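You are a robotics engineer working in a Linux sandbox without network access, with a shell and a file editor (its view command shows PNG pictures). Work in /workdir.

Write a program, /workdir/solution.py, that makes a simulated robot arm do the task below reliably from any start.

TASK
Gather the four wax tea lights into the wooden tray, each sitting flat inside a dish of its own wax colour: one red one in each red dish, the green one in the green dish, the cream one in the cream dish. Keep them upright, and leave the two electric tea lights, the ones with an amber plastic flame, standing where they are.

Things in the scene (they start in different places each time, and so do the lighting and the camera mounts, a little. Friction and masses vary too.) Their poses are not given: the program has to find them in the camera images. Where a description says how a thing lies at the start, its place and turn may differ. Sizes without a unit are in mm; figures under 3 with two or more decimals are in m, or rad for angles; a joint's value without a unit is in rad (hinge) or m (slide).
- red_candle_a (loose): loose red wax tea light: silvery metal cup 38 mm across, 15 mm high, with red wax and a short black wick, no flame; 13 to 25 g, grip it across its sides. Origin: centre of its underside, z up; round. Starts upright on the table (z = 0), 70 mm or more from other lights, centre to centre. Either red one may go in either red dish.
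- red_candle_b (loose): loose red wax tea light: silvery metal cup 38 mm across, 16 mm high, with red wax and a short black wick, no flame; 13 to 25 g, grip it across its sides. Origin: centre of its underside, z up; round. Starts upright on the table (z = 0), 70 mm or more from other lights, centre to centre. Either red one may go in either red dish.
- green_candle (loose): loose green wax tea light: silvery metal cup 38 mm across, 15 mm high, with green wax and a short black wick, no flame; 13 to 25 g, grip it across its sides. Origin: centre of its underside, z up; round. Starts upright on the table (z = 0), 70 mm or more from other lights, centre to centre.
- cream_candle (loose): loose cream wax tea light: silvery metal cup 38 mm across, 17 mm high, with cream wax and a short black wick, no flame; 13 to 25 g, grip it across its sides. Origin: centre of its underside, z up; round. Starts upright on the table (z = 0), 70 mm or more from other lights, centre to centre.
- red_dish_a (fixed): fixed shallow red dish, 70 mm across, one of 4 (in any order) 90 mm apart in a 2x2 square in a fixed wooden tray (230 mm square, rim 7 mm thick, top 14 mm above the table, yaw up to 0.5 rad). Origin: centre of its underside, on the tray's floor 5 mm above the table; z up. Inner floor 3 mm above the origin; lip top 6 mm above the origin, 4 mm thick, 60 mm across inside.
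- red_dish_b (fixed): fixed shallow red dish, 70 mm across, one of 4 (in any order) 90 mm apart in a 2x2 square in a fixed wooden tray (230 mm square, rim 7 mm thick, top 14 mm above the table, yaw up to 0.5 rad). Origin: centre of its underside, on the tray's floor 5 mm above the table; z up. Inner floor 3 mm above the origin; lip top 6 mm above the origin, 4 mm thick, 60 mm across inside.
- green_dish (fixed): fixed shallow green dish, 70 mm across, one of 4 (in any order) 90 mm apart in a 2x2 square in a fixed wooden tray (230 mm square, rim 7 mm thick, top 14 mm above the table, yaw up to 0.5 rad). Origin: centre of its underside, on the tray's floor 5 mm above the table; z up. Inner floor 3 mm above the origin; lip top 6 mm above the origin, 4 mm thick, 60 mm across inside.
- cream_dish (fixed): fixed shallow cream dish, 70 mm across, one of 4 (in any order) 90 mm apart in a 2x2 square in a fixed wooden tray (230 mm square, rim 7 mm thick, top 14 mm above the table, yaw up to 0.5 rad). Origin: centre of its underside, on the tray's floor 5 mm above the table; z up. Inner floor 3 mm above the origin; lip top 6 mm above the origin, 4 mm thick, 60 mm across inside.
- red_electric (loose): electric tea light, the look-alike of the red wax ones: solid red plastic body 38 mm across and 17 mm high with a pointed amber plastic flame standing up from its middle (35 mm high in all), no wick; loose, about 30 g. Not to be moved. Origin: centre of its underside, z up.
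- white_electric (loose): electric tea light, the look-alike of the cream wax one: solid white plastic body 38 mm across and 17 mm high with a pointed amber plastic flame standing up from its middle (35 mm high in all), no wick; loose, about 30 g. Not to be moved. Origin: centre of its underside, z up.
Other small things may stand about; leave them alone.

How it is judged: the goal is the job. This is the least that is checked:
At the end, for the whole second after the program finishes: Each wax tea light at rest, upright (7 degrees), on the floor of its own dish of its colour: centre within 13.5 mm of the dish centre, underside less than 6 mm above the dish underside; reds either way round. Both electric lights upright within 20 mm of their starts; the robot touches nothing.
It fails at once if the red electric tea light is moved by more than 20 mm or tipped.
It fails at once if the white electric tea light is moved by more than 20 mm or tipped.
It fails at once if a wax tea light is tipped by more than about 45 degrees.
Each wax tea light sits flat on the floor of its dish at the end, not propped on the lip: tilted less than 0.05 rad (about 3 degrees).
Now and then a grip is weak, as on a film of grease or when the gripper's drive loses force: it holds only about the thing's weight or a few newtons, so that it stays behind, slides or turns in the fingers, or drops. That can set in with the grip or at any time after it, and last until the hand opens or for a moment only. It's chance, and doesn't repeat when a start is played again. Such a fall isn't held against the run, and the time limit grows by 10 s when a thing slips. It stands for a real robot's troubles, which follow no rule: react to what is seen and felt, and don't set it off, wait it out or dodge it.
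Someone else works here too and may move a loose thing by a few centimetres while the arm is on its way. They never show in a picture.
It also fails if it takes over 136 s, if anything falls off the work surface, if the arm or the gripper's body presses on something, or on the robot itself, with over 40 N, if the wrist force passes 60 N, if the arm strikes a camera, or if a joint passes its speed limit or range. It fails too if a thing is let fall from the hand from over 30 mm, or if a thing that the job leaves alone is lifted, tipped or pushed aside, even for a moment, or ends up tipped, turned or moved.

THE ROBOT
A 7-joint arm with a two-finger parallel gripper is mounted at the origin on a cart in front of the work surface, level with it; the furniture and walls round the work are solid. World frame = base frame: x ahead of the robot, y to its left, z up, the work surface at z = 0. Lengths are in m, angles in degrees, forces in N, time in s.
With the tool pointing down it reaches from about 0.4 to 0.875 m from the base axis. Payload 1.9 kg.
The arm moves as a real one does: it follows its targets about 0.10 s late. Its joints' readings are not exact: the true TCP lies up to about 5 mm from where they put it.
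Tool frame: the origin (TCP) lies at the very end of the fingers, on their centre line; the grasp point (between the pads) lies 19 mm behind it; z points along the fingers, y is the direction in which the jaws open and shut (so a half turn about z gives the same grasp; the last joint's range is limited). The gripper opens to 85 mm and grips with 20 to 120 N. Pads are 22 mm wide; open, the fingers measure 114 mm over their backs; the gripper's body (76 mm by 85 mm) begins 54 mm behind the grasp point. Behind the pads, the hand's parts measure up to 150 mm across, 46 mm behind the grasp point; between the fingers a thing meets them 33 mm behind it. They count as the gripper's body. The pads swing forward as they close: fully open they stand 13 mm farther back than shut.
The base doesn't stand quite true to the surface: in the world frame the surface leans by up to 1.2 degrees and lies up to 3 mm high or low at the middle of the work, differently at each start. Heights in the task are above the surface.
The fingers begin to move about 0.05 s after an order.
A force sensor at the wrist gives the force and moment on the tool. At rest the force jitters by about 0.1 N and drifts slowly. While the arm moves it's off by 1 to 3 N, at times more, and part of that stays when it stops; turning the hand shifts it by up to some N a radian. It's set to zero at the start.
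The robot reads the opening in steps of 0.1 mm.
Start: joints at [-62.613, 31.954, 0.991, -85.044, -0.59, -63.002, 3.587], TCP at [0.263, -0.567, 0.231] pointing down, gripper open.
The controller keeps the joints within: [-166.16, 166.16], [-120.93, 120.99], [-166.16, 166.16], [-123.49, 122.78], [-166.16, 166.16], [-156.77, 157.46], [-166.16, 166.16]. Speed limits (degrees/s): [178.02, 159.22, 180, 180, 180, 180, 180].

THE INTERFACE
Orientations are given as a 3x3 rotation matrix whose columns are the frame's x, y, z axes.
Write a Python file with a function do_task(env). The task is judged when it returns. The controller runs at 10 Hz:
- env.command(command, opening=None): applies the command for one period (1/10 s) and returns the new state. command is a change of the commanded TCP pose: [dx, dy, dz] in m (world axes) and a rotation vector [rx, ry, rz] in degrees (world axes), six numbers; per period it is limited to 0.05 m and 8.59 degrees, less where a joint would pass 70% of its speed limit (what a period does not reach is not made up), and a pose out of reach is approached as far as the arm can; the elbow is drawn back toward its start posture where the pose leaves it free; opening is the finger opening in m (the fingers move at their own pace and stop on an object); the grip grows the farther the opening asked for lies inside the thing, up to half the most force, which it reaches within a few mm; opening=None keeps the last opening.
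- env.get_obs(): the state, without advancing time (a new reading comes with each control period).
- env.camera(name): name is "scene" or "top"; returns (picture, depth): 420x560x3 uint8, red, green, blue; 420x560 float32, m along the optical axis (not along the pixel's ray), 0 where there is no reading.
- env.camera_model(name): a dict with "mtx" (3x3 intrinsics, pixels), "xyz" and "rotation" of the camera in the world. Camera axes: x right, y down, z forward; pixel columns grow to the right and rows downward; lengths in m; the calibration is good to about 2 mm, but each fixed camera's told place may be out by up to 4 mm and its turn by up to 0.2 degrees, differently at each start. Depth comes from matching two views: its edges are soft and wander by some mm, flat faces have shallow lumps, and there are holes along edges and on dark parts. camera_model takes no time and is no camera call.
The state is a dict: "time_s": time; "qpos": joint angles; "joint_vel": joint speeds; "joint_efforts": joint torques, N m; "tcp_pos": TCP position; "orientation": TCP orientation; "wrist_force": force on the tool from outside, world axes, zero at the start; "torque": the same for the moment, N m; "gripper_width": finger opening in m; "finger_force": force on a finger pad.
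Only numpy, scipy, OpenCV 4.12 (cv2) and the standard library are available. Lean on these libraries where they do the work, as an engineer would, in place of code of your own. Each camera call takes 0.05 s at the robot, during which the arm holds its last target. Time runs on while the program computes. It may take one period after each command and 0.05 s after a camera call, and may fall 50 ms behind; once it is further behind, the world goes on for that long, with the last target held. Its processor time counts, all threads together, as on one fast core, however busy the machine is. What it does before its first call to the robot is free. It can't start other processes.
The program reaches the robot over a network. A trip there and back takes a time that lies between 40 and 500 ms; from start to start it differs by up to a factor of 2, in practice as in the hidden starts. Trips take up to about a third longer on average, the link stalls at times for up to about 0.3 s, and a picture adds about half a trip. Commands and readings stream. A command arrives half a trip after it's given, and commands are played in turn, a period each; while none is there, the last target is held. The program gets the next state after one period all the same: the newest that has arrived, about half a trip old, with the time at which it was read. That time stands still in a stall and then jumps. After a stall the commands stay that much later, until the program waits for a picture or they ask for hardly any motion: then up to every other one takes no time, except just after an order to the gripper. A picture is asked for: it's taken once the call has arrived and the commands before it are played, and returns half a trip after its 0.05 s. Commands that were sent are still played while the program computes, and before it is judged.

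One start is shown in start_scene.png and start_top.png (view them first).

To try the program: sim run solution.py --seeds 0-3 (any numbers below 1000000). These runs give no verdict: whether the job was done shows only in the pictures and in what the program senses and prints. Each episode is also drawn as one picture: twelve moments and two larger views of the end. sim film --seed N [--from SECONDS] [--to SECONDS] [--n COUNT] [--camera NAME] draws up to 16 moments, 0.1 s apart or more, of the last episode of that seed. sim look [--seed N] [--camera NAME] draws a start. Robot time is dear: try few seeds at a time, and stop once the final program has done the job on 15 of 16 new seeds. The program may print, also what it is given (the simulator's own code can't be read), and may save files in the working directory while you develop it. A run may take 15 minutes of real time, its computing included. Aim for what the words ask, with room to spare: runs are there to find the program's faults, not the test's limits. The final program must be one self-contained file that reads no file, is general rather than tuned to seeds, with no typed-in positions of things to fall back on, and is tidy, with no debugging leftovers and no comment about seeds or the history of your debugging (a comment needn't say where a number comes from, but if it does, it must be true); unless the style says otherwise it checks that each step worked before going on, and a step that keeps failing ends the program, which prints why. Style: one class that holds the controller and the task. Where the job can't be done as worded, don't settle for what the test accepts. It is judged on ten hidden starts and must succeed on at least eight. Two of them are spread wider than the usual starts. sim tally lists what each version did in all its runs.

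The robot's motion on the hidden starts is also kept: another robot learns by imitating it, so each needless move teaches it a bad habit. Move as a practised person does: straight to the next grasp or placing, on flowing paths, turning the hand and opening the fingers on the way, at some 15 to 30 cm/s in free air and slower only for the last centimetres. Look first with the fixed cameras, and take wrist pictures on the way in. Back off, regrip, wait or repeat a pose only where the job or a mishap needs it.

View /workdir/start_scene.png

View /workdir/start_top.png

```bash
cd /workdir; ls -la; sim --help; sim run --help; sim look --help; sim film --help; nproc; python3 -V
```

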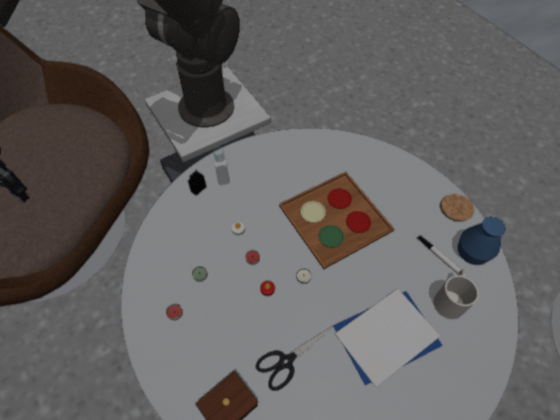

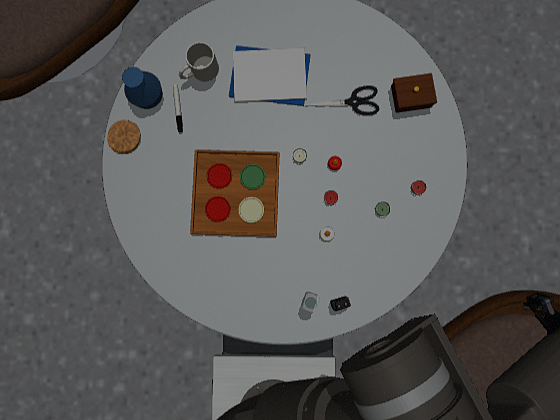

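```text
total 604
drwxr-xr-x  3 agent agent   4096 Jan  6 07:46 .
drwxr-xr-x 23 root  root    4096 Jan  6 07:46 ..
drwxr-xr-x  2 agent agent   4096 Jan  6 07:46 pics
-rw-r--r--  1 agent agent 272548 Jan  1  1970 start_scene.png
-rw-r--r--  1 agent agent 328564 Jan  1  1970 start_top.png
usage: sim [-h] {run,look,film,tally} ...

positional arguments:
  {run,look,film,tally}

options:
  -h, --help            show this help message and exit
usage: sim run [-h] [--seeds SEEDS] [--film] program

positional arguments:
  program

options:
  -h, --help     show this help message and exit
  --seeds SEEDS
  --film
usage: sim look [-h] [--seed SEED] [--camera CAMERA]

options:
  -h, --help       show this help message and exit
  --seed SEED
  --camera CAMERA
usage: sim film [-h] [--seed SEED] [--from START] [--to STOP] [--n N]
                [--camera CAMERA]

options:
  -h, --help       show this help message and exit
  --seed SEED
  --from START
  --to STOP
  --n N
  --camera CAMERA
4
Python 3.13.15
```

```bash
cd /workdir; mkdir -p data; cat > grab.py <<'E'
import numpy as np, pickle, time, os
def do_task(env):
    d={'obs':env.get_obs()}
    for n in ('top','scene'):
        d[n+'_m']=env.camera_model(n)
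        d[n]=[env.camera(n) for _ in range(2)]
        print(n,d[n+'_m'],env.get_obs()['time_s'])
    print(d['obs'])
    k=len(os.listdir('/workdir/data'))
    pickle.dump(d,open('/workdir/data/g%d_%d.pkl'%(k,int(abs(d['top_m']['xyz'][0])*1e6)),'wb'))
E
sim run grab.py --seeds 0-7; ls data pics
```

```text
seed 0: ran (2.53 s)
  peaks (forces smoothed over 0.04 s; joint_speed as a share of its limit): {'wrist_N': 0.09, 'joint_speed': 0.0}
  printed:
    top {'mtx': array([[499.42169484,   0.        , 283.50449871],
           [  0.        , 499.42169484, 206.85964256],
           [  0.        ,   0.        ,   1.        ]]), 'xyz': array([ 0.37430077, -0.03823957,  1.34582658]), 'rotation': array([[ 0.00406815, -0.99240099,  0.12297854],
           [-0.99995139, -0.00293262,  0.00941318],
           [-0.008981  , -0.12301085, -0.99236469]])} 0.5167
    scene {'mtx': array([[429.18344523,   0.        , 279.49289908],
           [  0.        , 429.18344523, 214.59362476],
           [  0.        ,   0.        ,   1.        ]]), 'xyz': array([ 1.0231131 , -0.39960917,  1.00857491]), 'rotation': array([[ 0.56276581,  0.69381569, -0.4493489 ],
           [ 0.82660695, -0.47494568,  0.30190653],
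           [-0.00394883, -0.5413376 , -0.84079606]])} 1.1583
    {'time_s': 0.0, 'qpos': array([-62.61230282,  32.02059072,   0.99680637, -85.07434331,
            -0.58480841, -63.00263433,   3.58684066]), 'joint_vel': array([-0.0873146 , -0.0448692 , -0.05591428, -0.00913289,  0.04051927,
            0.12272552,  0.00328531]), 'joint_efforts': array([-3.45518298e-01, -7.72150006e+01, -2.49481409e+00,  1.98197804e+01,
           -7.28718528e-01,  7.68616878e-03,  7.10204548e-03]), 'tcp_pos': array([ 0.26319567, -0.5665149 ,  0.23041214]), 'orientation': array([[ 4.21244947e-01, -9.06946676e-01, -6.49091855e-04],
           [-9.06945464e-01, -4.21245446e-01,  1.48310021e-03],
           [-1.61851980e-03, -3.60575578e-05, -9.99998690e-01]]), 'wrist_force': array([0., 0., 0.]), 'torque': array([-0.00152784, -0.00098826, -0.00229811]), 'finger_force': 0.0, 'gripper_width': 0.08534599999999999}
seed 1: ran (2.26 s)
  peaks (forces smoothed over 0.04 s; joint_speed as a share of its limit): {'wrist_N': 0.07, 'joint_speed': 0.0}
  printed:
    top {'mtx': array([[499.42169484,   0.        , 283.50449871],
           [  0.        , 499.42169484, 206.85964256],
           [  0.        ,   0.        ,   1.        ]]), 'xyz': array([ 0.39829533, -0.03323539,  1.34224969]), 'rotation': array([[-0.01918743, -0.99643257,  0.08218257],
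           [-0.99978781,  0.01850578, -0.00904807],
           [ 0.00749494, -0.08233875, -0.99657622]])} 0.4
    scene {'mtx': array([[429.18344523,   0.        , 279.49289908],
           [  0.        , 429.18344523, 214.59362476],
           [  0.        ,   0.        ,   1.        ]]), 'xyz': array([ 1.05480468, -0.36945004,  1.00618821]), 'rotation': array([[ 0.57184091,  0.69298205, -0.43906019],
           [ 0.82031578, -0.48885428,  0.29682236],
           [-0.00894388, -0.52990317, -0.84801099]])} 0.8833
    {'time_s': 0.0, 'qpos': array([-62.61410525,  32.02078707,   0.99597227, -85.07437757,
            -0.58508846, -63.00235214,   3.58667751]), 'joint_vel': array([-0.07365697, -0.04752106,  0.0831375 ,  0.04434883,  0.06405431,
            0.04521324,  0.0226035 ]), 'joint_efforts': array([ 7.14223935e-01, -7.69930096e+01, -2.14609218e+00,  1.97813078e+01,
           -6.80220145e-01,  3.58931550e-03,  7.04544097e-03]), 'tcp_pos': array([ 0.26316919, -0.56652738,  0.23041093]), 'orientation': array([[ 4.21209811e-01, -9.06962988e-01, -6.59217658e-04],
           [-9.06961786e-01, -4.21210326e-01,  1.47674154e-03],
           [-1.61701921e-03, -2.41328016e-05, -9.99998692e-01]]), 'wrist_force': array([0., 0., 0.]), 'torque': array([ 0.0022678 , -0.00518863,  0.00153511]), 'finger_force': 0.0, 'gripper_width': 0.08534599999999999}
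seed 2: ran (2.88 s)
  peaks (forces smoothed over 0.04 s; joint_speed as a share of its limit): {'wrist_N': 0.02, 'joint_speed': 0.0}
  printed:
    top {'mtx': array([[499.42169484,   0.        , 283.50449871],
           [  0.        , 499.42169484, 206.85964256],
           [  0.        ,   0.        ,   1.        ]]), 'xyz': array([ 0.35579587, -0.06022859,  1.36540474]), 'rotation': array([[-0.02891316, -0.99207566,  0.12226987],
           [-0.99938722,  0.0311047 ,  0.01605274],
           [-0.0197287 , -0.12173081, -0.99236706]])} 0.675
    scene {'mtx': array([[429.18344523,   0.        , 279.49289908],
           [  0.        , 429.18344523, 214.59362476],
           [  0.        ,   0.        ,   1.        ]]), 'xyz': array([ 1.01515113, -0.40440558,  1.01676483]), 'rotation': array([[ 0.54643568,  0.71943847, -0.42873806],
           [ 0.83725471, -0.45685051,  0.30048654],
           [ 0.02031238, -0.52315953, -0.85199267]])} 1.4333
    {'time_s': 0.0, 'qpos': array([-62.61171238,  32.02113382,   0.99691392, -85.07434054,
            -0.58479403, -63.00238407,   3.58673233]), 'joint_vel': array([ 0.04877717,  0.03298933,  0.05185473, -0.06523935,  0.03270861,
            0.02760883,  0.00949431]), 'joint_efforts': array([-5.92368486e-01, -5.02795140e+01, -2.58704202e+00,  1.50314378e+01,
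           -7.36304760e-01,  8.34475037e-03, -1.20143213e-03]), 'tcp_pos': array([ 0.26320298, -0.56651248,  0.23040611]), 'orientation': array([[ 4.21257345e-01, -9.06940917e-01, -6.50282723e-04],
           [-9.06939696e-01, -4.21257845e-01,  1.48819231e-03],
           [-1.62363920e-03, -3.71447272e-05, -9.99998681e-01]]), 'wrist_force': array([0., 0., 0.]), 'torque': array([ 0.00057114,  0.00297967, -0.00162284]), 'finger_force': 0.0, 'gripper_width': 0.08534599999999999}
seed 3: ran (2.27 s)
  peaks (forces smoothed over 0.04 s; joint_speed as a share of its limit): {'wrist_N': 0.15, 'joint_speed': 0.0}
  printed:
    top {'mtx': array([[499.42169484,   0.        , 283.50449871],
           [  0.        , 499.42169484, 206.85964256],
           [  0.        ,   0.        ,   1.        ]]), 'xyz': array([ 0.34909958, -0.04964973,  1.35641268]), 'rotation': array([[-0.01237307, -0.99195952,  0.12594929],
           [-0.9998626 ,  0.01366331,  0.00938539],
           [-0.01103081, -0.12581586, -0.99199228]])} 0.4083
    scene {'mtx': array([[429.18344523,   0.        , 279.49289908],
           [  0.        , 429.18344523, 214.59362476],
           [  0.        ,   0.        ,   1.        ]]), 'xyz': array([ 1.00724888, -0.38495918,  1.03012084]), 'rotation': array([[ 0.55033109,  0.72084347, -0.42133167],
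           [ 0.83450919, -0.45854399,  0.30550258],
           [ 0.02702044, -0.51973272, -0.85390152]])} 0.9083
    {'time_s': 0.0, 'qpos': array([-62.61121147,  32.02082691,   0.9975244 , -85.07434593,
            -0.58440828, -63.00225267,   3.58676164]), 'joint_vel': array([ 0.00570277, -0.08409777, -0.00986622, -0.06490776, -0.00716414,
           -0.14189169,  0.0076309 ]), 'joint_efforts': array([-9.70227827e-01, -7.69205820e+01, -2.83519635e+00,  1.48759933e+01,
           -7.52113975e-01, -2.08247427e-02,  8.63594157e-03]), 'tcp_pos': array([ 0.2632159 , -0.56650822,  0.23040844]), 'orientation': array([[ 4.21270245e-01, -9.06934934e-01, -6.36507090e-04],
           [-9.06933717e-01, -4.21270723e-01,  1.48695360e-03],
           [-1.61671197e-03, -4.91395674e-05, -9.99998692e-01]]), 'wrist_force': array([0., 0., 0.]), 'torque': array([-0.00150932, -0.00209823, -0.00320856]), 'finger_force': 0.0, 'gripper_width': 0.08534599999999999}
seed 4: ran (2.87 s)
  peaks (forces smoothed over 0.04 s; joint_speed as a share of its limit): {'wrist_N': 0.12, 'joint_speed': 0.0}
  printed:
    top {'mtx': array([[499.42169484,   0.        , 283.50449871],
           [  0.        , 499.42169484, 206.85964256],
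           [  0.        ,   0.        ,   1.        ]]), 'xyz': array([ 0.39360298, -0.03148062,  1.34216295]), 'rotation': array([[-0.0313713 , -0.99303675,  0.11355115],
           [-0.99946713,  0.03014204, -0.01252681],
           [ 0.00901692, -0.11388362, -0.99345318]])} 0.6333
    scene {'mtx': array([[429.18344523,   0.        , 279.49289908],
           [  0.        , 429.18344523, 214.59362476],
           [  0.        ,   0.        ,   1.        ]]), 'xyz': array([ 1.04649971, -0.3639796 ,  1.03253538]), 'rotation': array([[ 0.53573452,  0.72134567, -0.43891792],
           [ 0.84435287, -0.46228836,  0.27084626],
           [-0.00753287, -0.5157033 , -0.85673413]])} 1.45
    {'time_s': 0.0, 'qpos': array([-62.61390455,  32.02084496,   0.99621521, -85.0742739 ,
            -0.58499511, -63.0023342 ,   3.586581  ]), 'joint_vel': array([-0.03285704, -0.10927038, -0.01435966, -0.00814242,  0.04528356,
           -0.02988706,  0.01198613]), 'joint_efforts': array([ 5.97086638e-01, -7.68815840e+01, -2.23100961e+00,  1.49483436e+01,
           -6.93737088e-01,  1.37624340e-03, -3.13332864e-03]), 'tcp_pos': array([ 0.26317433, -0.5665263 ,  0.23041059]), 'orientation': array([[ 4.21217094e-01, -9.06959608e-01, -6.55415556e-04],
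           [-9.06958405e-01, -4.21217603e-01,  1.47749154e-03],
           [-1.61609772e-03, -2.79100450e-05, -9.99998694e-01]]), 'wrist_force': array([0., 0., 0.]), 'torque': array([ 0.00595963, -0.00428045,  0.00639996]), 'finger_force': 0.0, 'gripper_width': 0.08534599999999999}
seed 5: ran (2.97 s)
  peaks (forces smoothed over 0.04 s; joint_speed as a share of its limit): {'wrist_N': 0.02, 'joint_speed': 0.0}
  printed:
    top {'mtx': array([[499.42169484,   0.        , 283.50449871],
           [  0.        , 499.42169484, 206.85964256],
           [  0.        ,   0.        ,   1.        ]]), 'xyz': array([ 0.35216629, -0.059145  ,  1.36607878]), 'rotation': array([[-0.01843042, -0.99132017,  0.13017158],
           [-0.99970807,  0.02030573,  0.01309381],
           [-0.01562339, -0.12989226, -0.99140502]])} 0.8083
    scene {'mtx': array([[429.18344523,   0.        , 279.49289908],
           [  0.        , 429.18344523, 214.59362476],
           [  0.        ,   0.        ,   1.        ]]), 'xyz': array([ 1.0290815 , -0.37929897,  1.00537761]), 'rotation': array([[ 0.57696002,  0.69394617, -0.43076194],
           [ 0.81675572, -0.48681688,  0.30970861],
           [ 0.00521892, -0.53051676, -0.84765838]])} 1.525
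    {'time_s': 0.0, 'qpos': array([-62.61184372,  32.02073342,   0.99676353, -85.0745724 ,
            -0.58468839, -63.00267276,   3.5865682 ]), 'joint_vel': array([-0.04011676, -0.0687401 ,  0.02299066, -0.00221276,  0.02380464,
           -0.10729679, -0.03986446]), 'joint_efforts': array([-5.53849305e-01, -5.00627603e+01, -2.52497503e+00,  1.50675610e+01,
           -7.39351214e-01,  1.83891578e-02,  1.02706164e-02]), 'tcp_pos': array([ 0.26319918, -0.56651046,  0.23040913]), 'orientation': array([[ 4.21255117e-01, -9.06941951e-01, -6.51171810e-04],
           [-9.06940727e-01, -4.21255619e-01,  1.49012708e-03],
           [-1.62576854e-03, -3.71494208e-05, -9.99998678e-01]]), 'wrist_force': array([0., 0., 0.]), 'torque': array([-0.00050366,  0.00134813,  0.00216107]), 'finger_force': 0.0, 'gripper_width': 0.08534599999999999}
seed 6: ran (2.37 s)
  peaks (forces smoothed over 0.04 s; joint_speed as a share of its limit): {'wrist_N': 0.09, 'joint_speed': 0.0}
  printed:
    top {'mtx': array([[499.42169484,   0.        , 283.50449871],
           [  0.        , 499.42169484, 206.85964256],
           [  0.        ,   0.        ,   1.        ]]), 'xyz': array([ 0.37983513, -0.05964472,  1.37103086]), 'rotation': array([[ 0.02292459, -0.99455791,  0.10163184],
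           [-0.99971425, -0.02211653,  0.00907067],
           [-0.00677357, -0.10181074, -0.99478073]])} 0.4667
    scene {'mtx': array([[429.18344523,   0.        , 279.49289908],
           [  0.        , 429.18344523, 214.59362476],
           [  0.        ,   0.        ,   1.        ]]), 'xyz': array([ 1.0547487 , -0.36576246,  1.02949037]), 'rotation': array([[ 0.55822613,  0.69786853, -0.448735  ],
           [ 0.82953846, -0.47974786,  0.28584602],
           [-0.01579672, -0.53180966, -0.84671657]])} 0.95
    {'time_s': 0.0, 'qpos': array([-62.61374421,  32.02059132,   0.99607987, -85.07436497,
            -0.58513031, -63.00238195,   3.58669792]), 'joint_vel': array([ 2.82402162e-05, -5.11567539e-02, -1.98798058e-02, -1.12455955e-02,
           -3.59091085e-03,  1.29164470e-03,  6.96680653e-03]), 'joint_efforts': array([ 4.76458117e-01, -7.72160918e+01, -2.21040856e+00,  1.98136838e+01,
           -7.03175232e-01,  1.18071488e-02,  1.58963632e-03]), 'tcp_pos': array([ 0.2631737 , -0.56652568,  0.23041306]), 'orientation': array([[ 4.21216950e-01, -9.06959673e-01, -6.57489805e-04],
           [-9.06958476e-01, -4.21217462e-01,  1.47411359e-03],
           [-1.61390777e-03, -2.46056785e-05, -9.99998697e-01]]), 'wrist_force': array([0., 0., 0.]), 'torque': array([0.0026219 , 0.00095414, 0.00121606]), 'finger_force': 0.0, 'gripper_width': 0.08534599999999999}
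seed 7: ran (2.48 s)
  peaks (forces smoothed over 0.04 s; joint_speed as a share of its limit): {'wrist_N': 0.03, 'joint_speed': 0.0}
  printed:
    top {'mtx': array([[499.42169484,   0.        , 283.50449871],
           [  0.        , 499.42169484, 206.85964256],
           [  0.        ,   0.        ,   1.        ]]), 'xyz': array([ 0.36538278, -0.04642598,  1.33633404]), 'rotation': array([[-0.01675165, -0.9934239 ,  0.11326227],
           [-0.99981579,  0.01558173, -0.01120673],
           [ 0.00936821, -0.11342914, -0.99350192]])} 0.5333
    scene {'mtx': array([[429.18344523,   0.        , 279.49289908],
           [  0.        , 429.18344523, 214.59362476],
           [  0.        ,   0.        ,   1.        ]]), 'xyz': array([ 0.99991692, -0.39972175,  1.00841145]), 'rotation': array([[ 0.57848159,  0.69989821, -0.41892904],
           [ 0.8156065 , -0.4887214 ,  0.30973769],
           [ 0.01204527, -0.5208588 , -0.85355786]])} 1.0917
    {'time_s': 0.0, 'qpos': array([-62.61133286,  32.0211807 ,   0.99710805, -85.07449867,
            -0.58458143, -63.002574  ,   3.58669601]), 'joint_vel': array([ 0.00316415, -0.00229668,  0.06778124, -0.03487185,  0.00260648,
            0.02985507, -0.01624961]), 'joint_efforts': array([-8.89111668e-01, -5.03105801e+01, -2.70679392e+00,  1.50331612e+01,
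           -7.52895999e-01, -9.30434315e-04,  7.66105515e-03]), 'tcp_pos': array([ 0.2632083 , -0.56650735,  0.23040424]), 'orientation': array([[ 4.21265026e-01, -9.06937350e-01, -6.49059874e-04],
           [-9.06936116e-01, -4.21265524e-01,  1.49666117e-03],
           [-1.63080447e-03, -4.18351669e-05, -9.99998669e-01]]), 'wrist_force': array([0., 0., 0.]), 'torque': array([-0.00320049,  0.00214332,  0.00580638]), 'finger_force': 0.0, 'gripper_width': 0.08534599999999999}
8 run
data:
g0_398295.pkl
g1_349099.pkl
g2_374300.pkl
g3_355795.pkl
g4_379835.pkl
g5_393602.pkl
g6_352166.pkl
g7_365382.pkl

pics:
```

```bash
cd /workdir; cat > v.py <<'E'
import numpy as np,cv2,pickle,glob
D=[pickle.load(open(f,'rb')) for f in sorted(glob.glob('data/g*.pkl'))]
def ortho(img,m,z=0.01,res=0.001):
    xs=np.arange(0.95,0.25,-res); ys=np.arange(0.45,-0.45,-res)
    X,Y=np.meshgrid(xs,ys,indexing='ij')
    P=(np.stack([X,Y,0*X+z],-1)-m['xyz'])@m['rotation']@m['mtx'].T
    return cv2.remap(img,(P[...,0]/P[...,2]).astype('f4'),(P[...,1]/P[...,2]).astype('f4'),cv2.INTER_CUBIC)
def cloud(d,m):
    v,u=np.mgrid[:420,:560]
    r=np.stack([u,v,np.ones_like(u)],-1)@np.linalg.inv(m['mtx']).T
    return (r*d[...,None])@m['rotation'].T+m['xyz']
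if __name__=='__main__':
    for n in('top','scene'):
        ims=[d[n][0][0][...,::-1] for d in D]
        cv2.imwrite('pics/all_%s.png'%n,np.vstack([np.hstack(ims[i:i+3] if i<6 else ims[5:8]) for i in(0,3,6)]))
    d=D[2];rows=[]
    for n in('top','scene'):
        im,dp=d[n][0];m=d[n+'_m']
        z=cloud(dp,m)[...,2]; zi=cv2.applyColorMap(np.clip((z+0.015)/0.06*255,0,255).astype('u1'),cv2.COLORMAP_TURBO);zi[dp==0]=0
        rows.append(np.hstack([ortho(im[...,::-1].copy(),m),ortho(zi,m)]))
    cv2.imwrite('pics/o.png',np.vstack(rows))
E
python3 v.py
```

View /workdir/pics/all_top.png

View /workdir/pics/o.png

View /workdir/pics/all_scene.png

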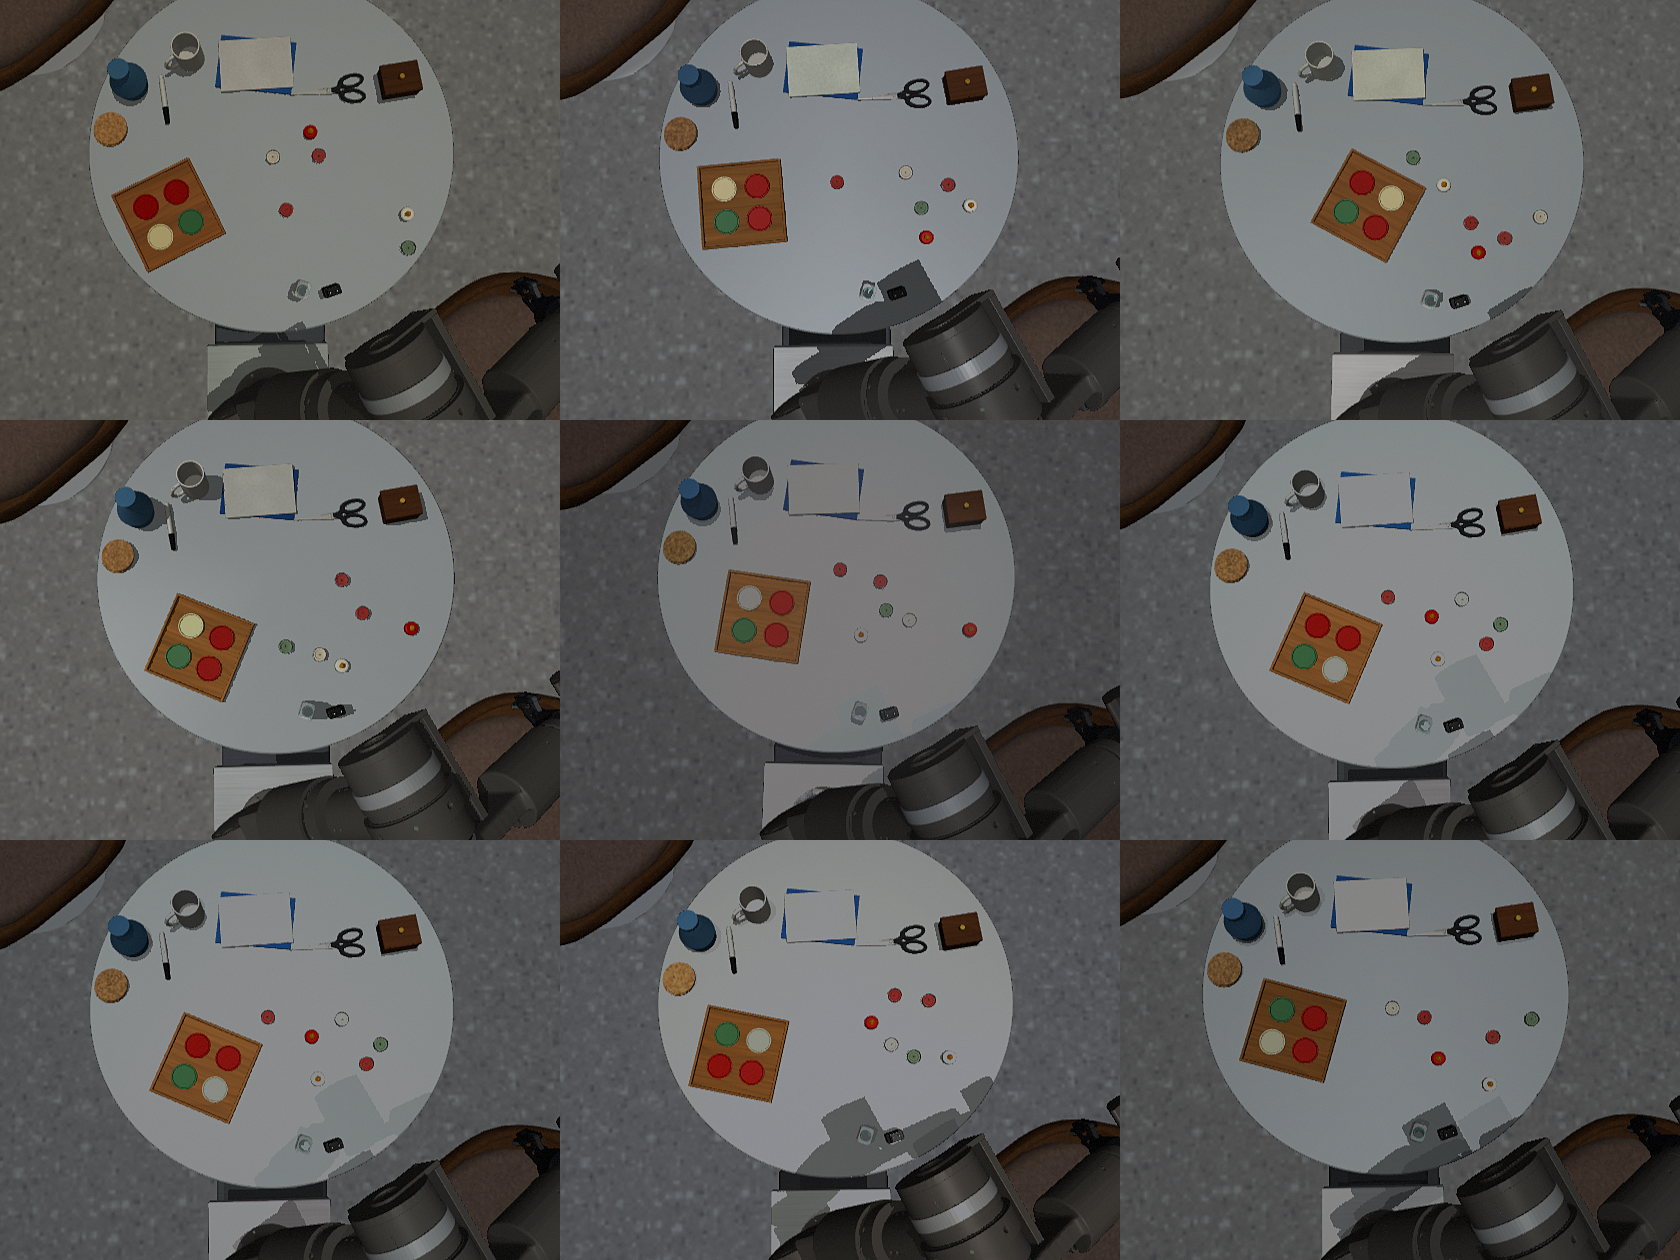

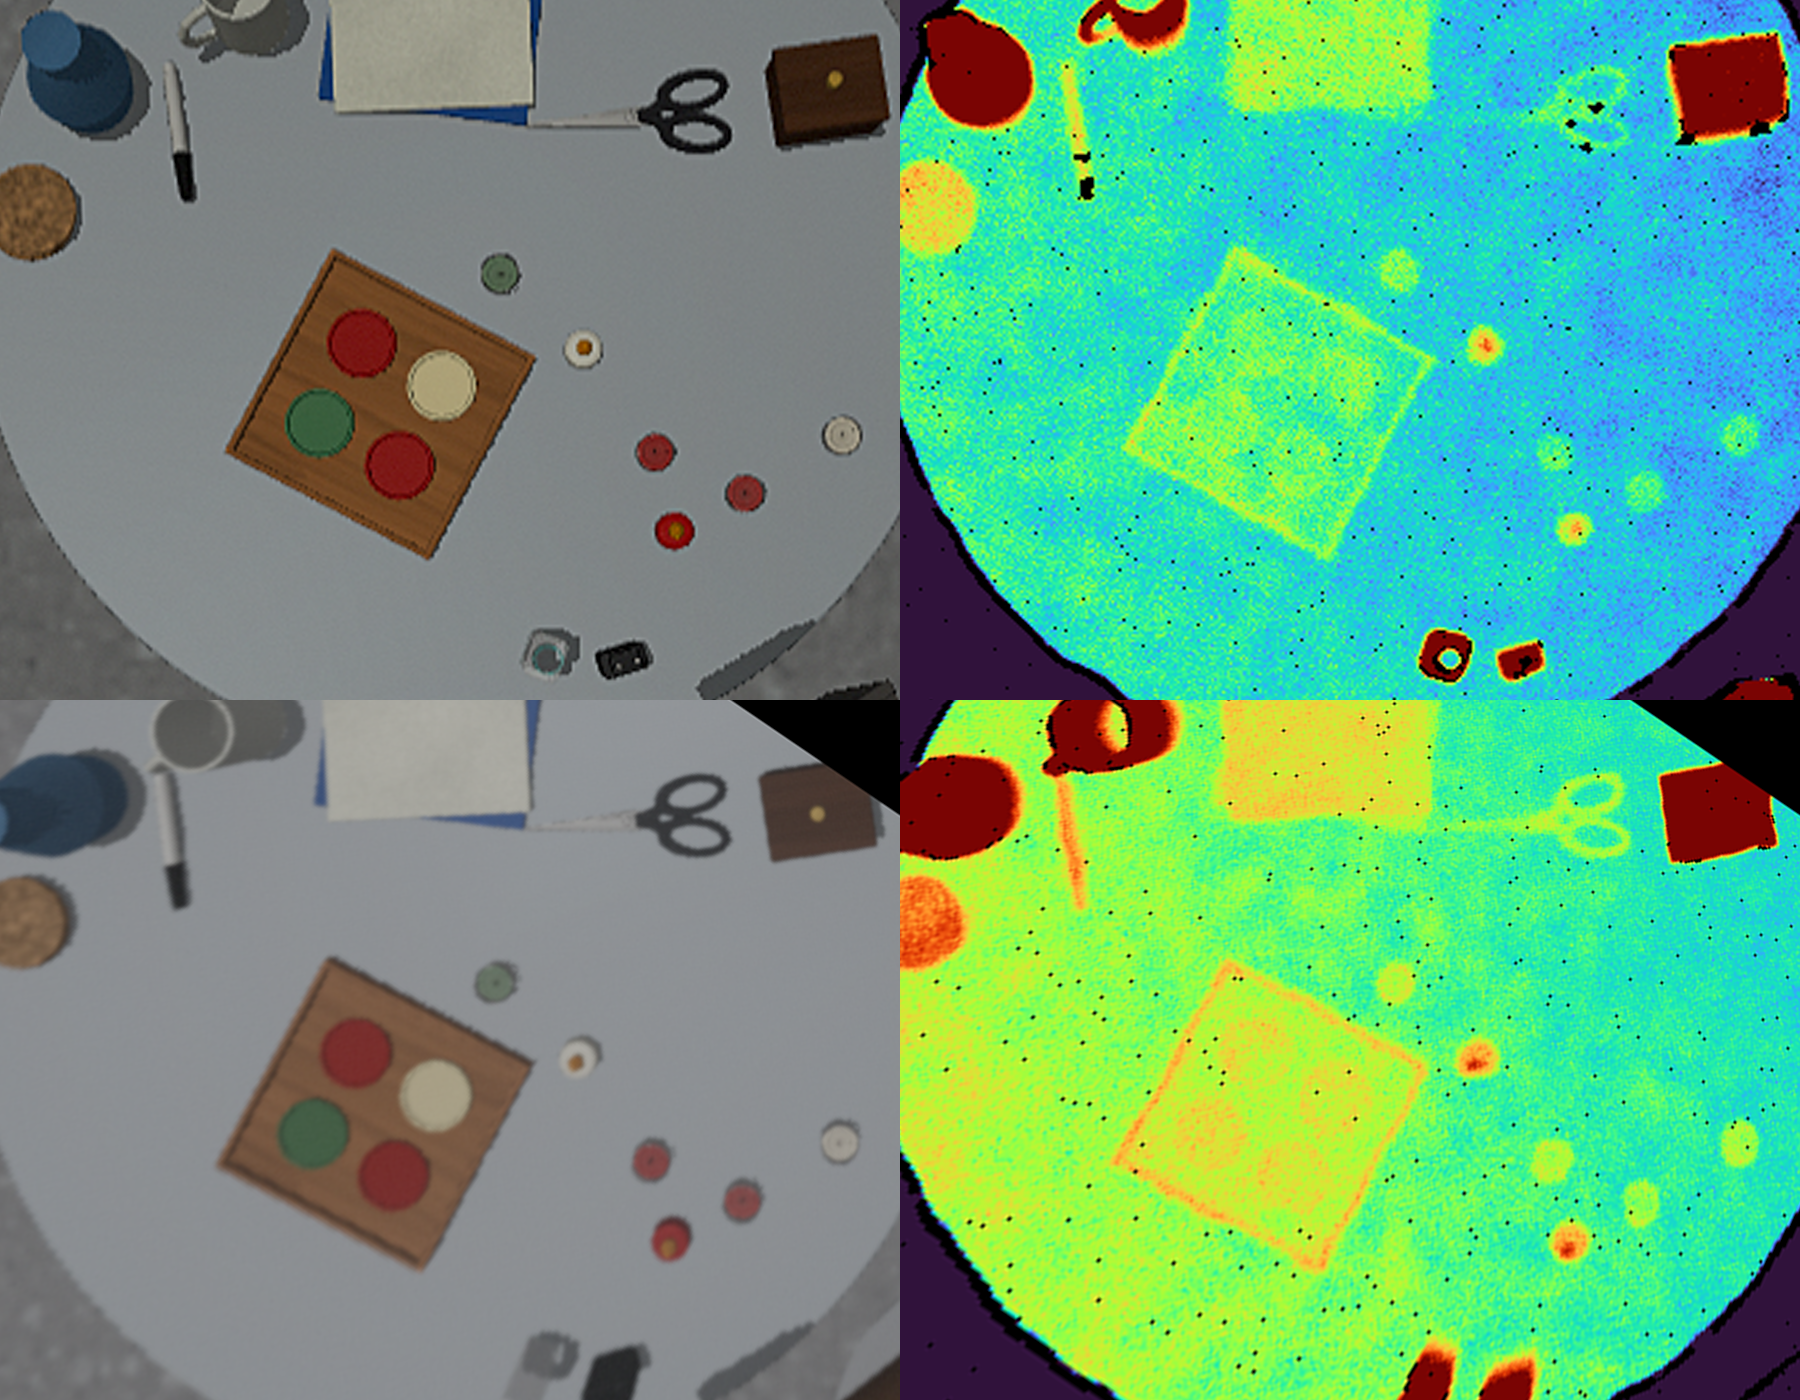

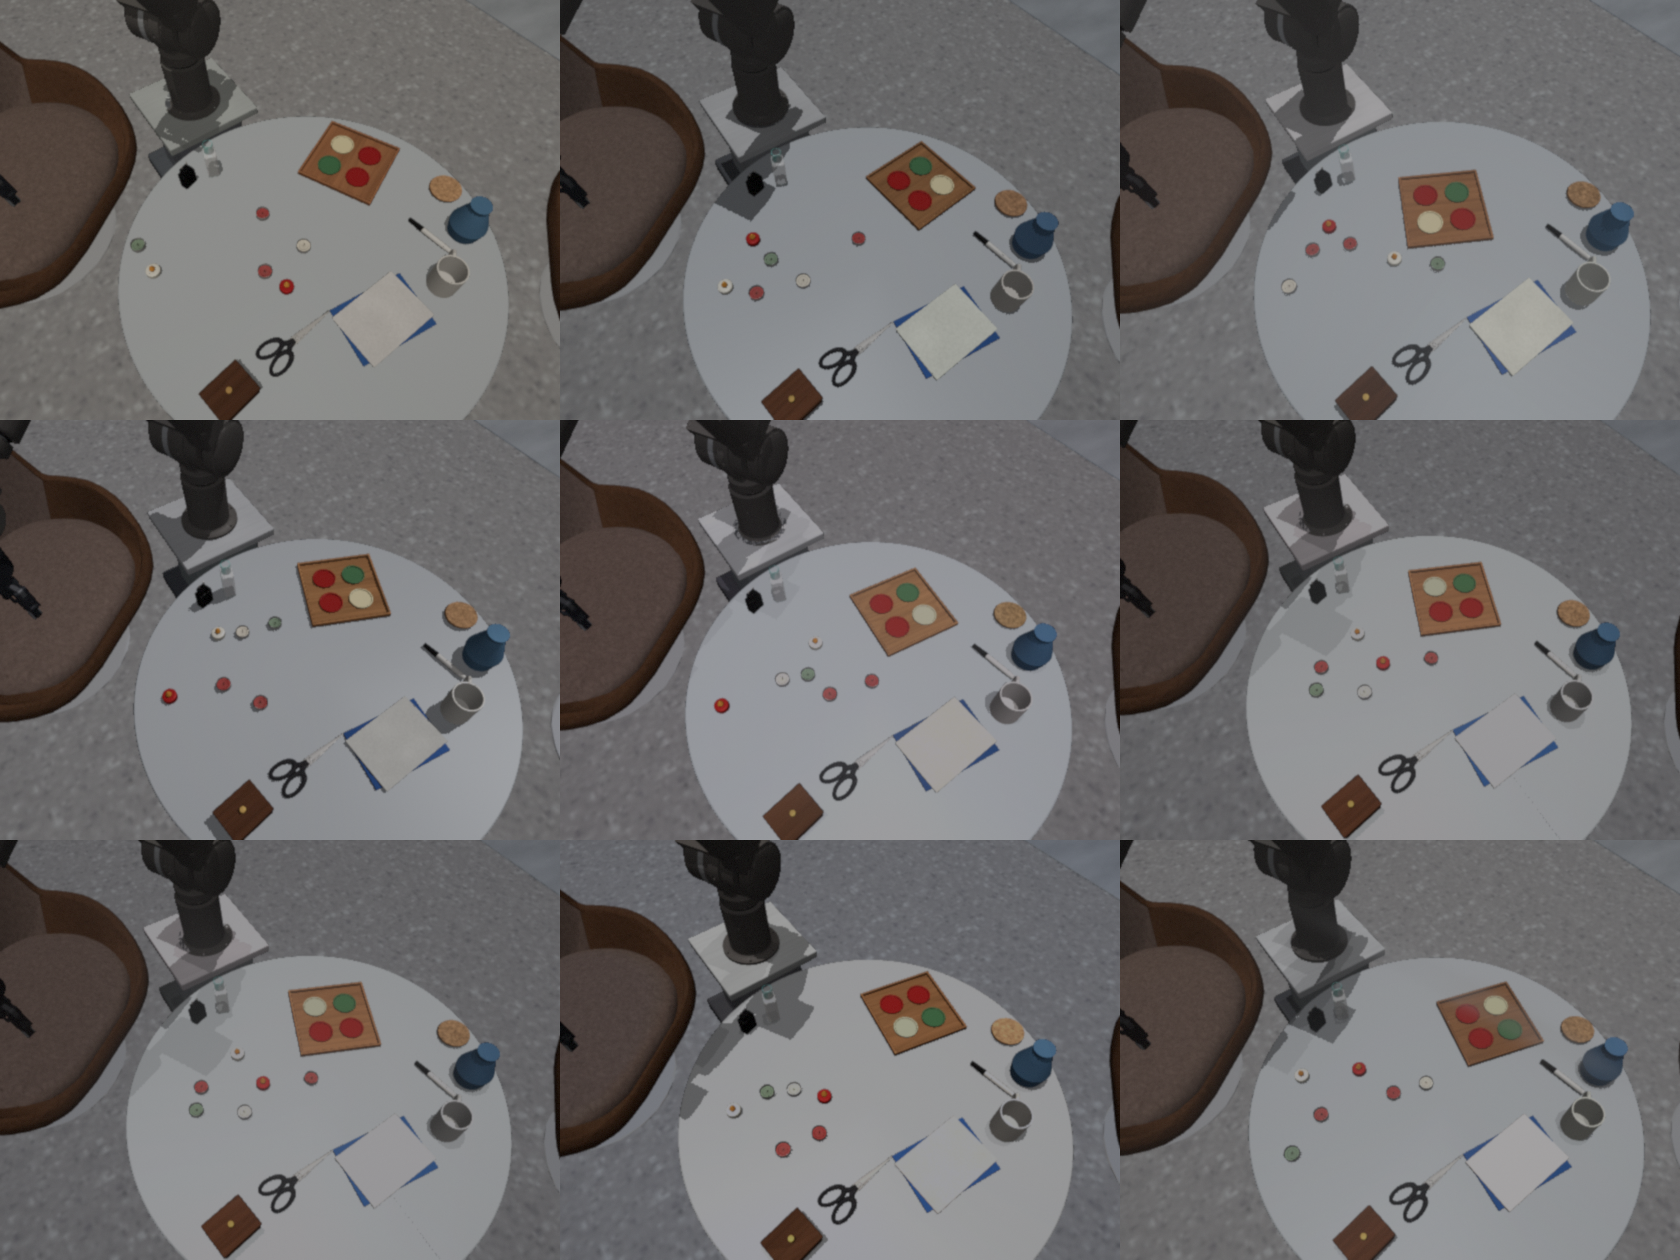

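```bash
cd /workdir; cat > p.py <<'E'
from v import *
from scipy import ndimage as ni
rows=[]
for d in D:
    out=[];cs=None;row=[]
    for n in('top','scene'):
        im,dp=d[n][0];m=d[n+'_m'];P=cloud(dp,m)
        ok=(dp>0)&(abs(P[...,2])<0.04)&(P[...,0]>0.3)&(P[...,0]<0.85)&(abs(P[...,1])<0.4)
        Q=P[ok];A=np.c_[Q[:,0]-.6,Q[:,1],np.ones(len(Q))];w=np.ones(len(Q),bool)
        for t in(.01,.006,.004,.004,.004,.004):
            c=np.linalg.lstsq(A[w],Q[w,2],rcond=None)[0];r=Q[:,2]-A@c;w=abs(r)<t
        dd=(d[n][1][1]-dp)[ok&(d[n][1][1]>0)]
        out.append('%s lean %.2f %.2f z %.1f sd %.1f rep %.1f|'%(n,*np.degrees(c[:2]),c[2]*1e3,r[w].std()*1e3,dd.std()*1e3))
        h=(P[...,2]-c[0]*(P[...,0]-.6)-c[1]*P[...,1]-c[2]).astype('f4');h[dp==0]=0
        H=ortho(h,m,0.015+c[1]*-.15);O=ortho(im[...,::-1].copy(),m,.015+c[1]*-.15)
        if cs is None:
            l,k=ni.label(ni.gaussian_filter(H,3)>.008);cs=[ni.center_of_mass(l==i) for i in range(1,k+1) if 700<(l==i).sum()<1600]
            cs=[c for c in cs if 180<c[0]<600][:6];cs+=[cs[0]]*(6-len(cs))
        for c in cs:
            row.append(cv2.resize(cv2.getRectSubPix(O,(60,60),c[::-1]),(150,150),interpolation=cv2.INTER_CUBIC))
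    rows.append(np.hstack(row));print(*out)
cv2.imwrite('pics/o.png',np.clip(np.vstack(rows)*1.4,0,255))
E
python3 p.py
```

View /workdir/pics/o.png

```text
top lean -1.14 0.21 z -2.0 sd 2.1 rep 4.2| scene lean -0.91 0.13 z -6.9 sd 1.9 rep 3.4|
top lean 1.02 0.30 z -2.2 sd 2.1 rep 4.3| scene lean 1.20 0.30 z -2.9 sd 1.9 rep 3.4|
top lean -0.05 0.61 z 3.4 sd 2.1 rep 4.2| scene lean -0.25 0.87 z 11.0 sd 1.9 rep 3.3|
top lean 0.16 1.03 z -2.5 sd 2.1 rep 4.3| scene lean 0.20 1.05 z -3.4 sd 1.9 rep 3.4|
top lean -0.70 0.20 z 5.0 sd 2.1 rep 4.3| scene lean -0.78 0.20 z 3.8 sd 1.9 rep 3.5|
top lean -0.90 -0.13 z -0.4 sd 2.1 rep 4.2| scene lean -0.82 -0.20 z 9.5 sd 1.9 rep 3.5|
top lean -0.14 1.15 z -6.9 sd 2.1 rep 4.4| scene lean -0.14 1.02 z 0.3 sd 1.9 rep 3.4|
top lean 0.74 1.10 z 5.6 sd 2.1 rep 4.1| scene lean 0.44 1.06 z 1.6 sd 1.9 rep 3.4|
[ WARN:0@1.297] global loadsave.cpp:1063 imwrite_ Unsupported depth image for selected encoder is fallbacked to CV_8U.
```

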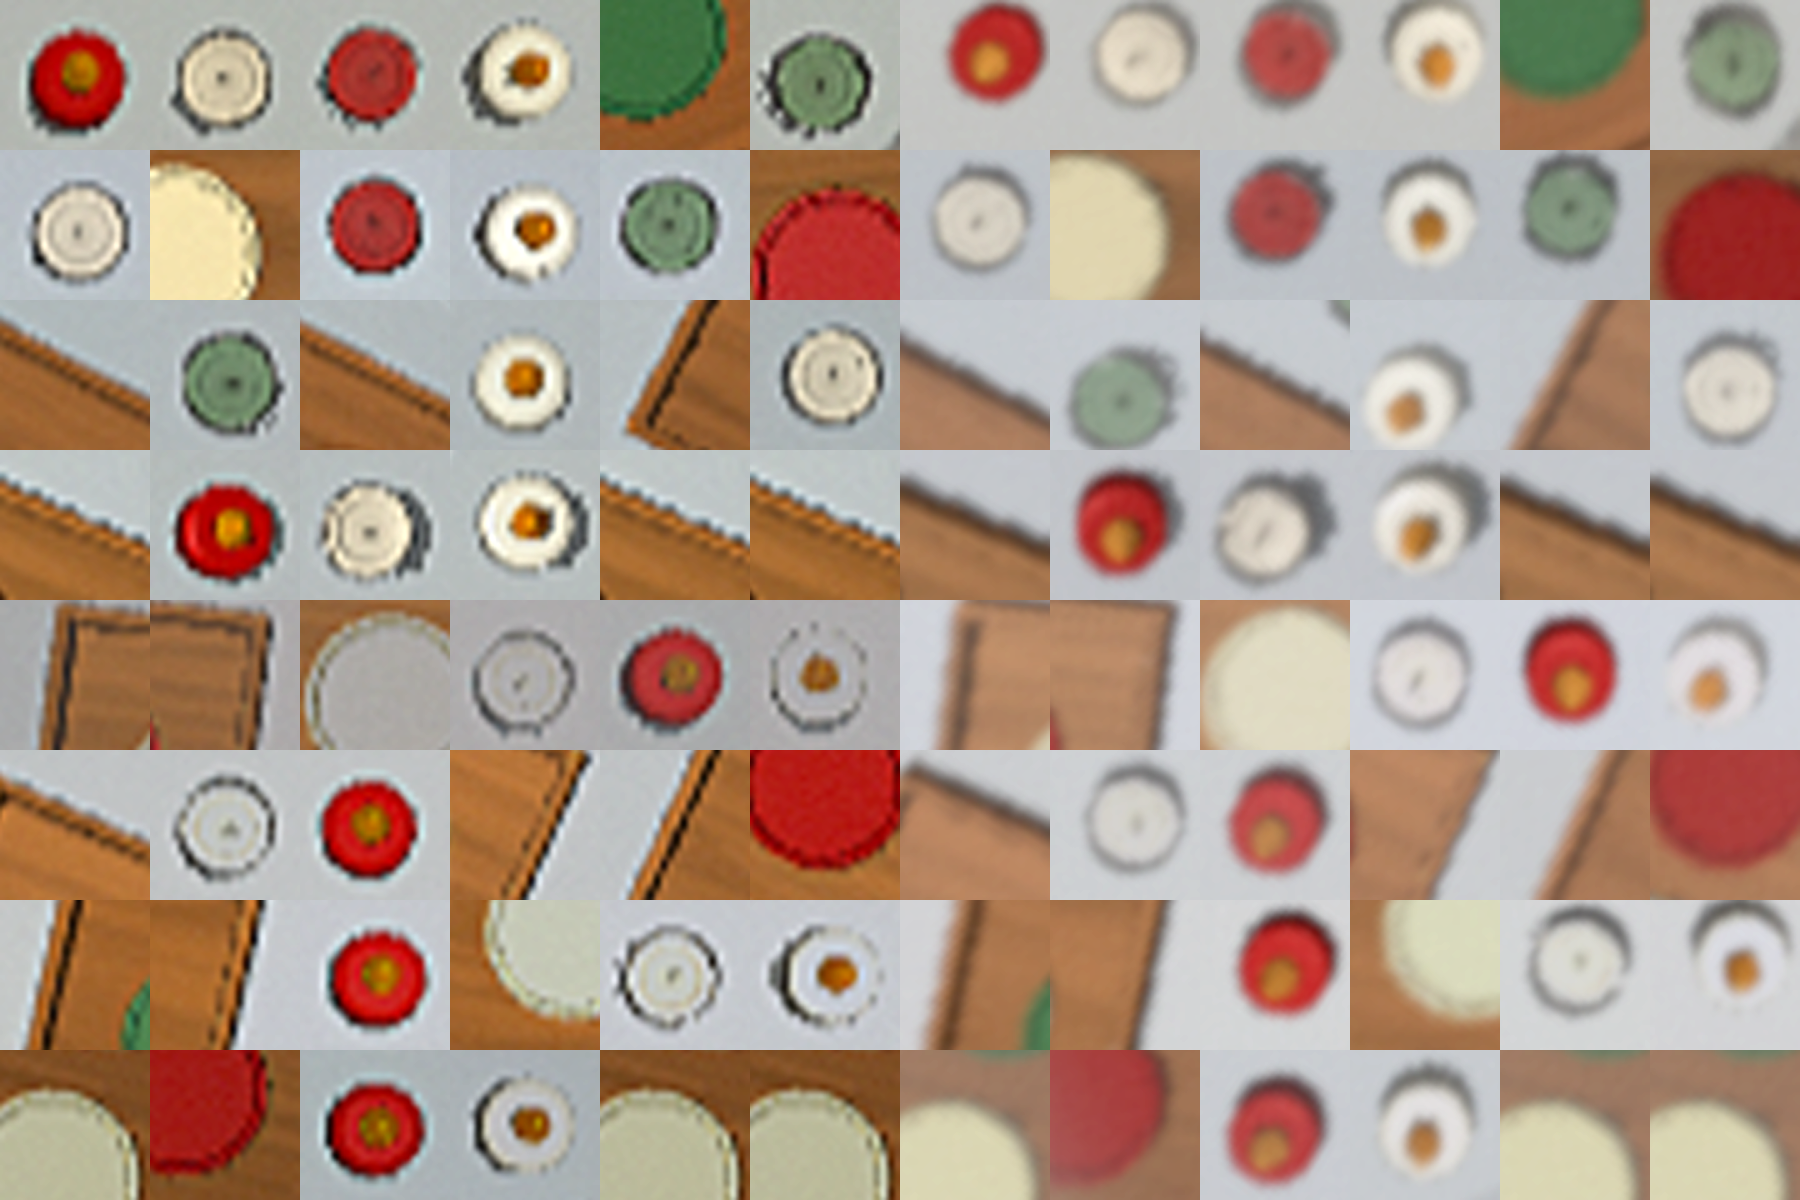

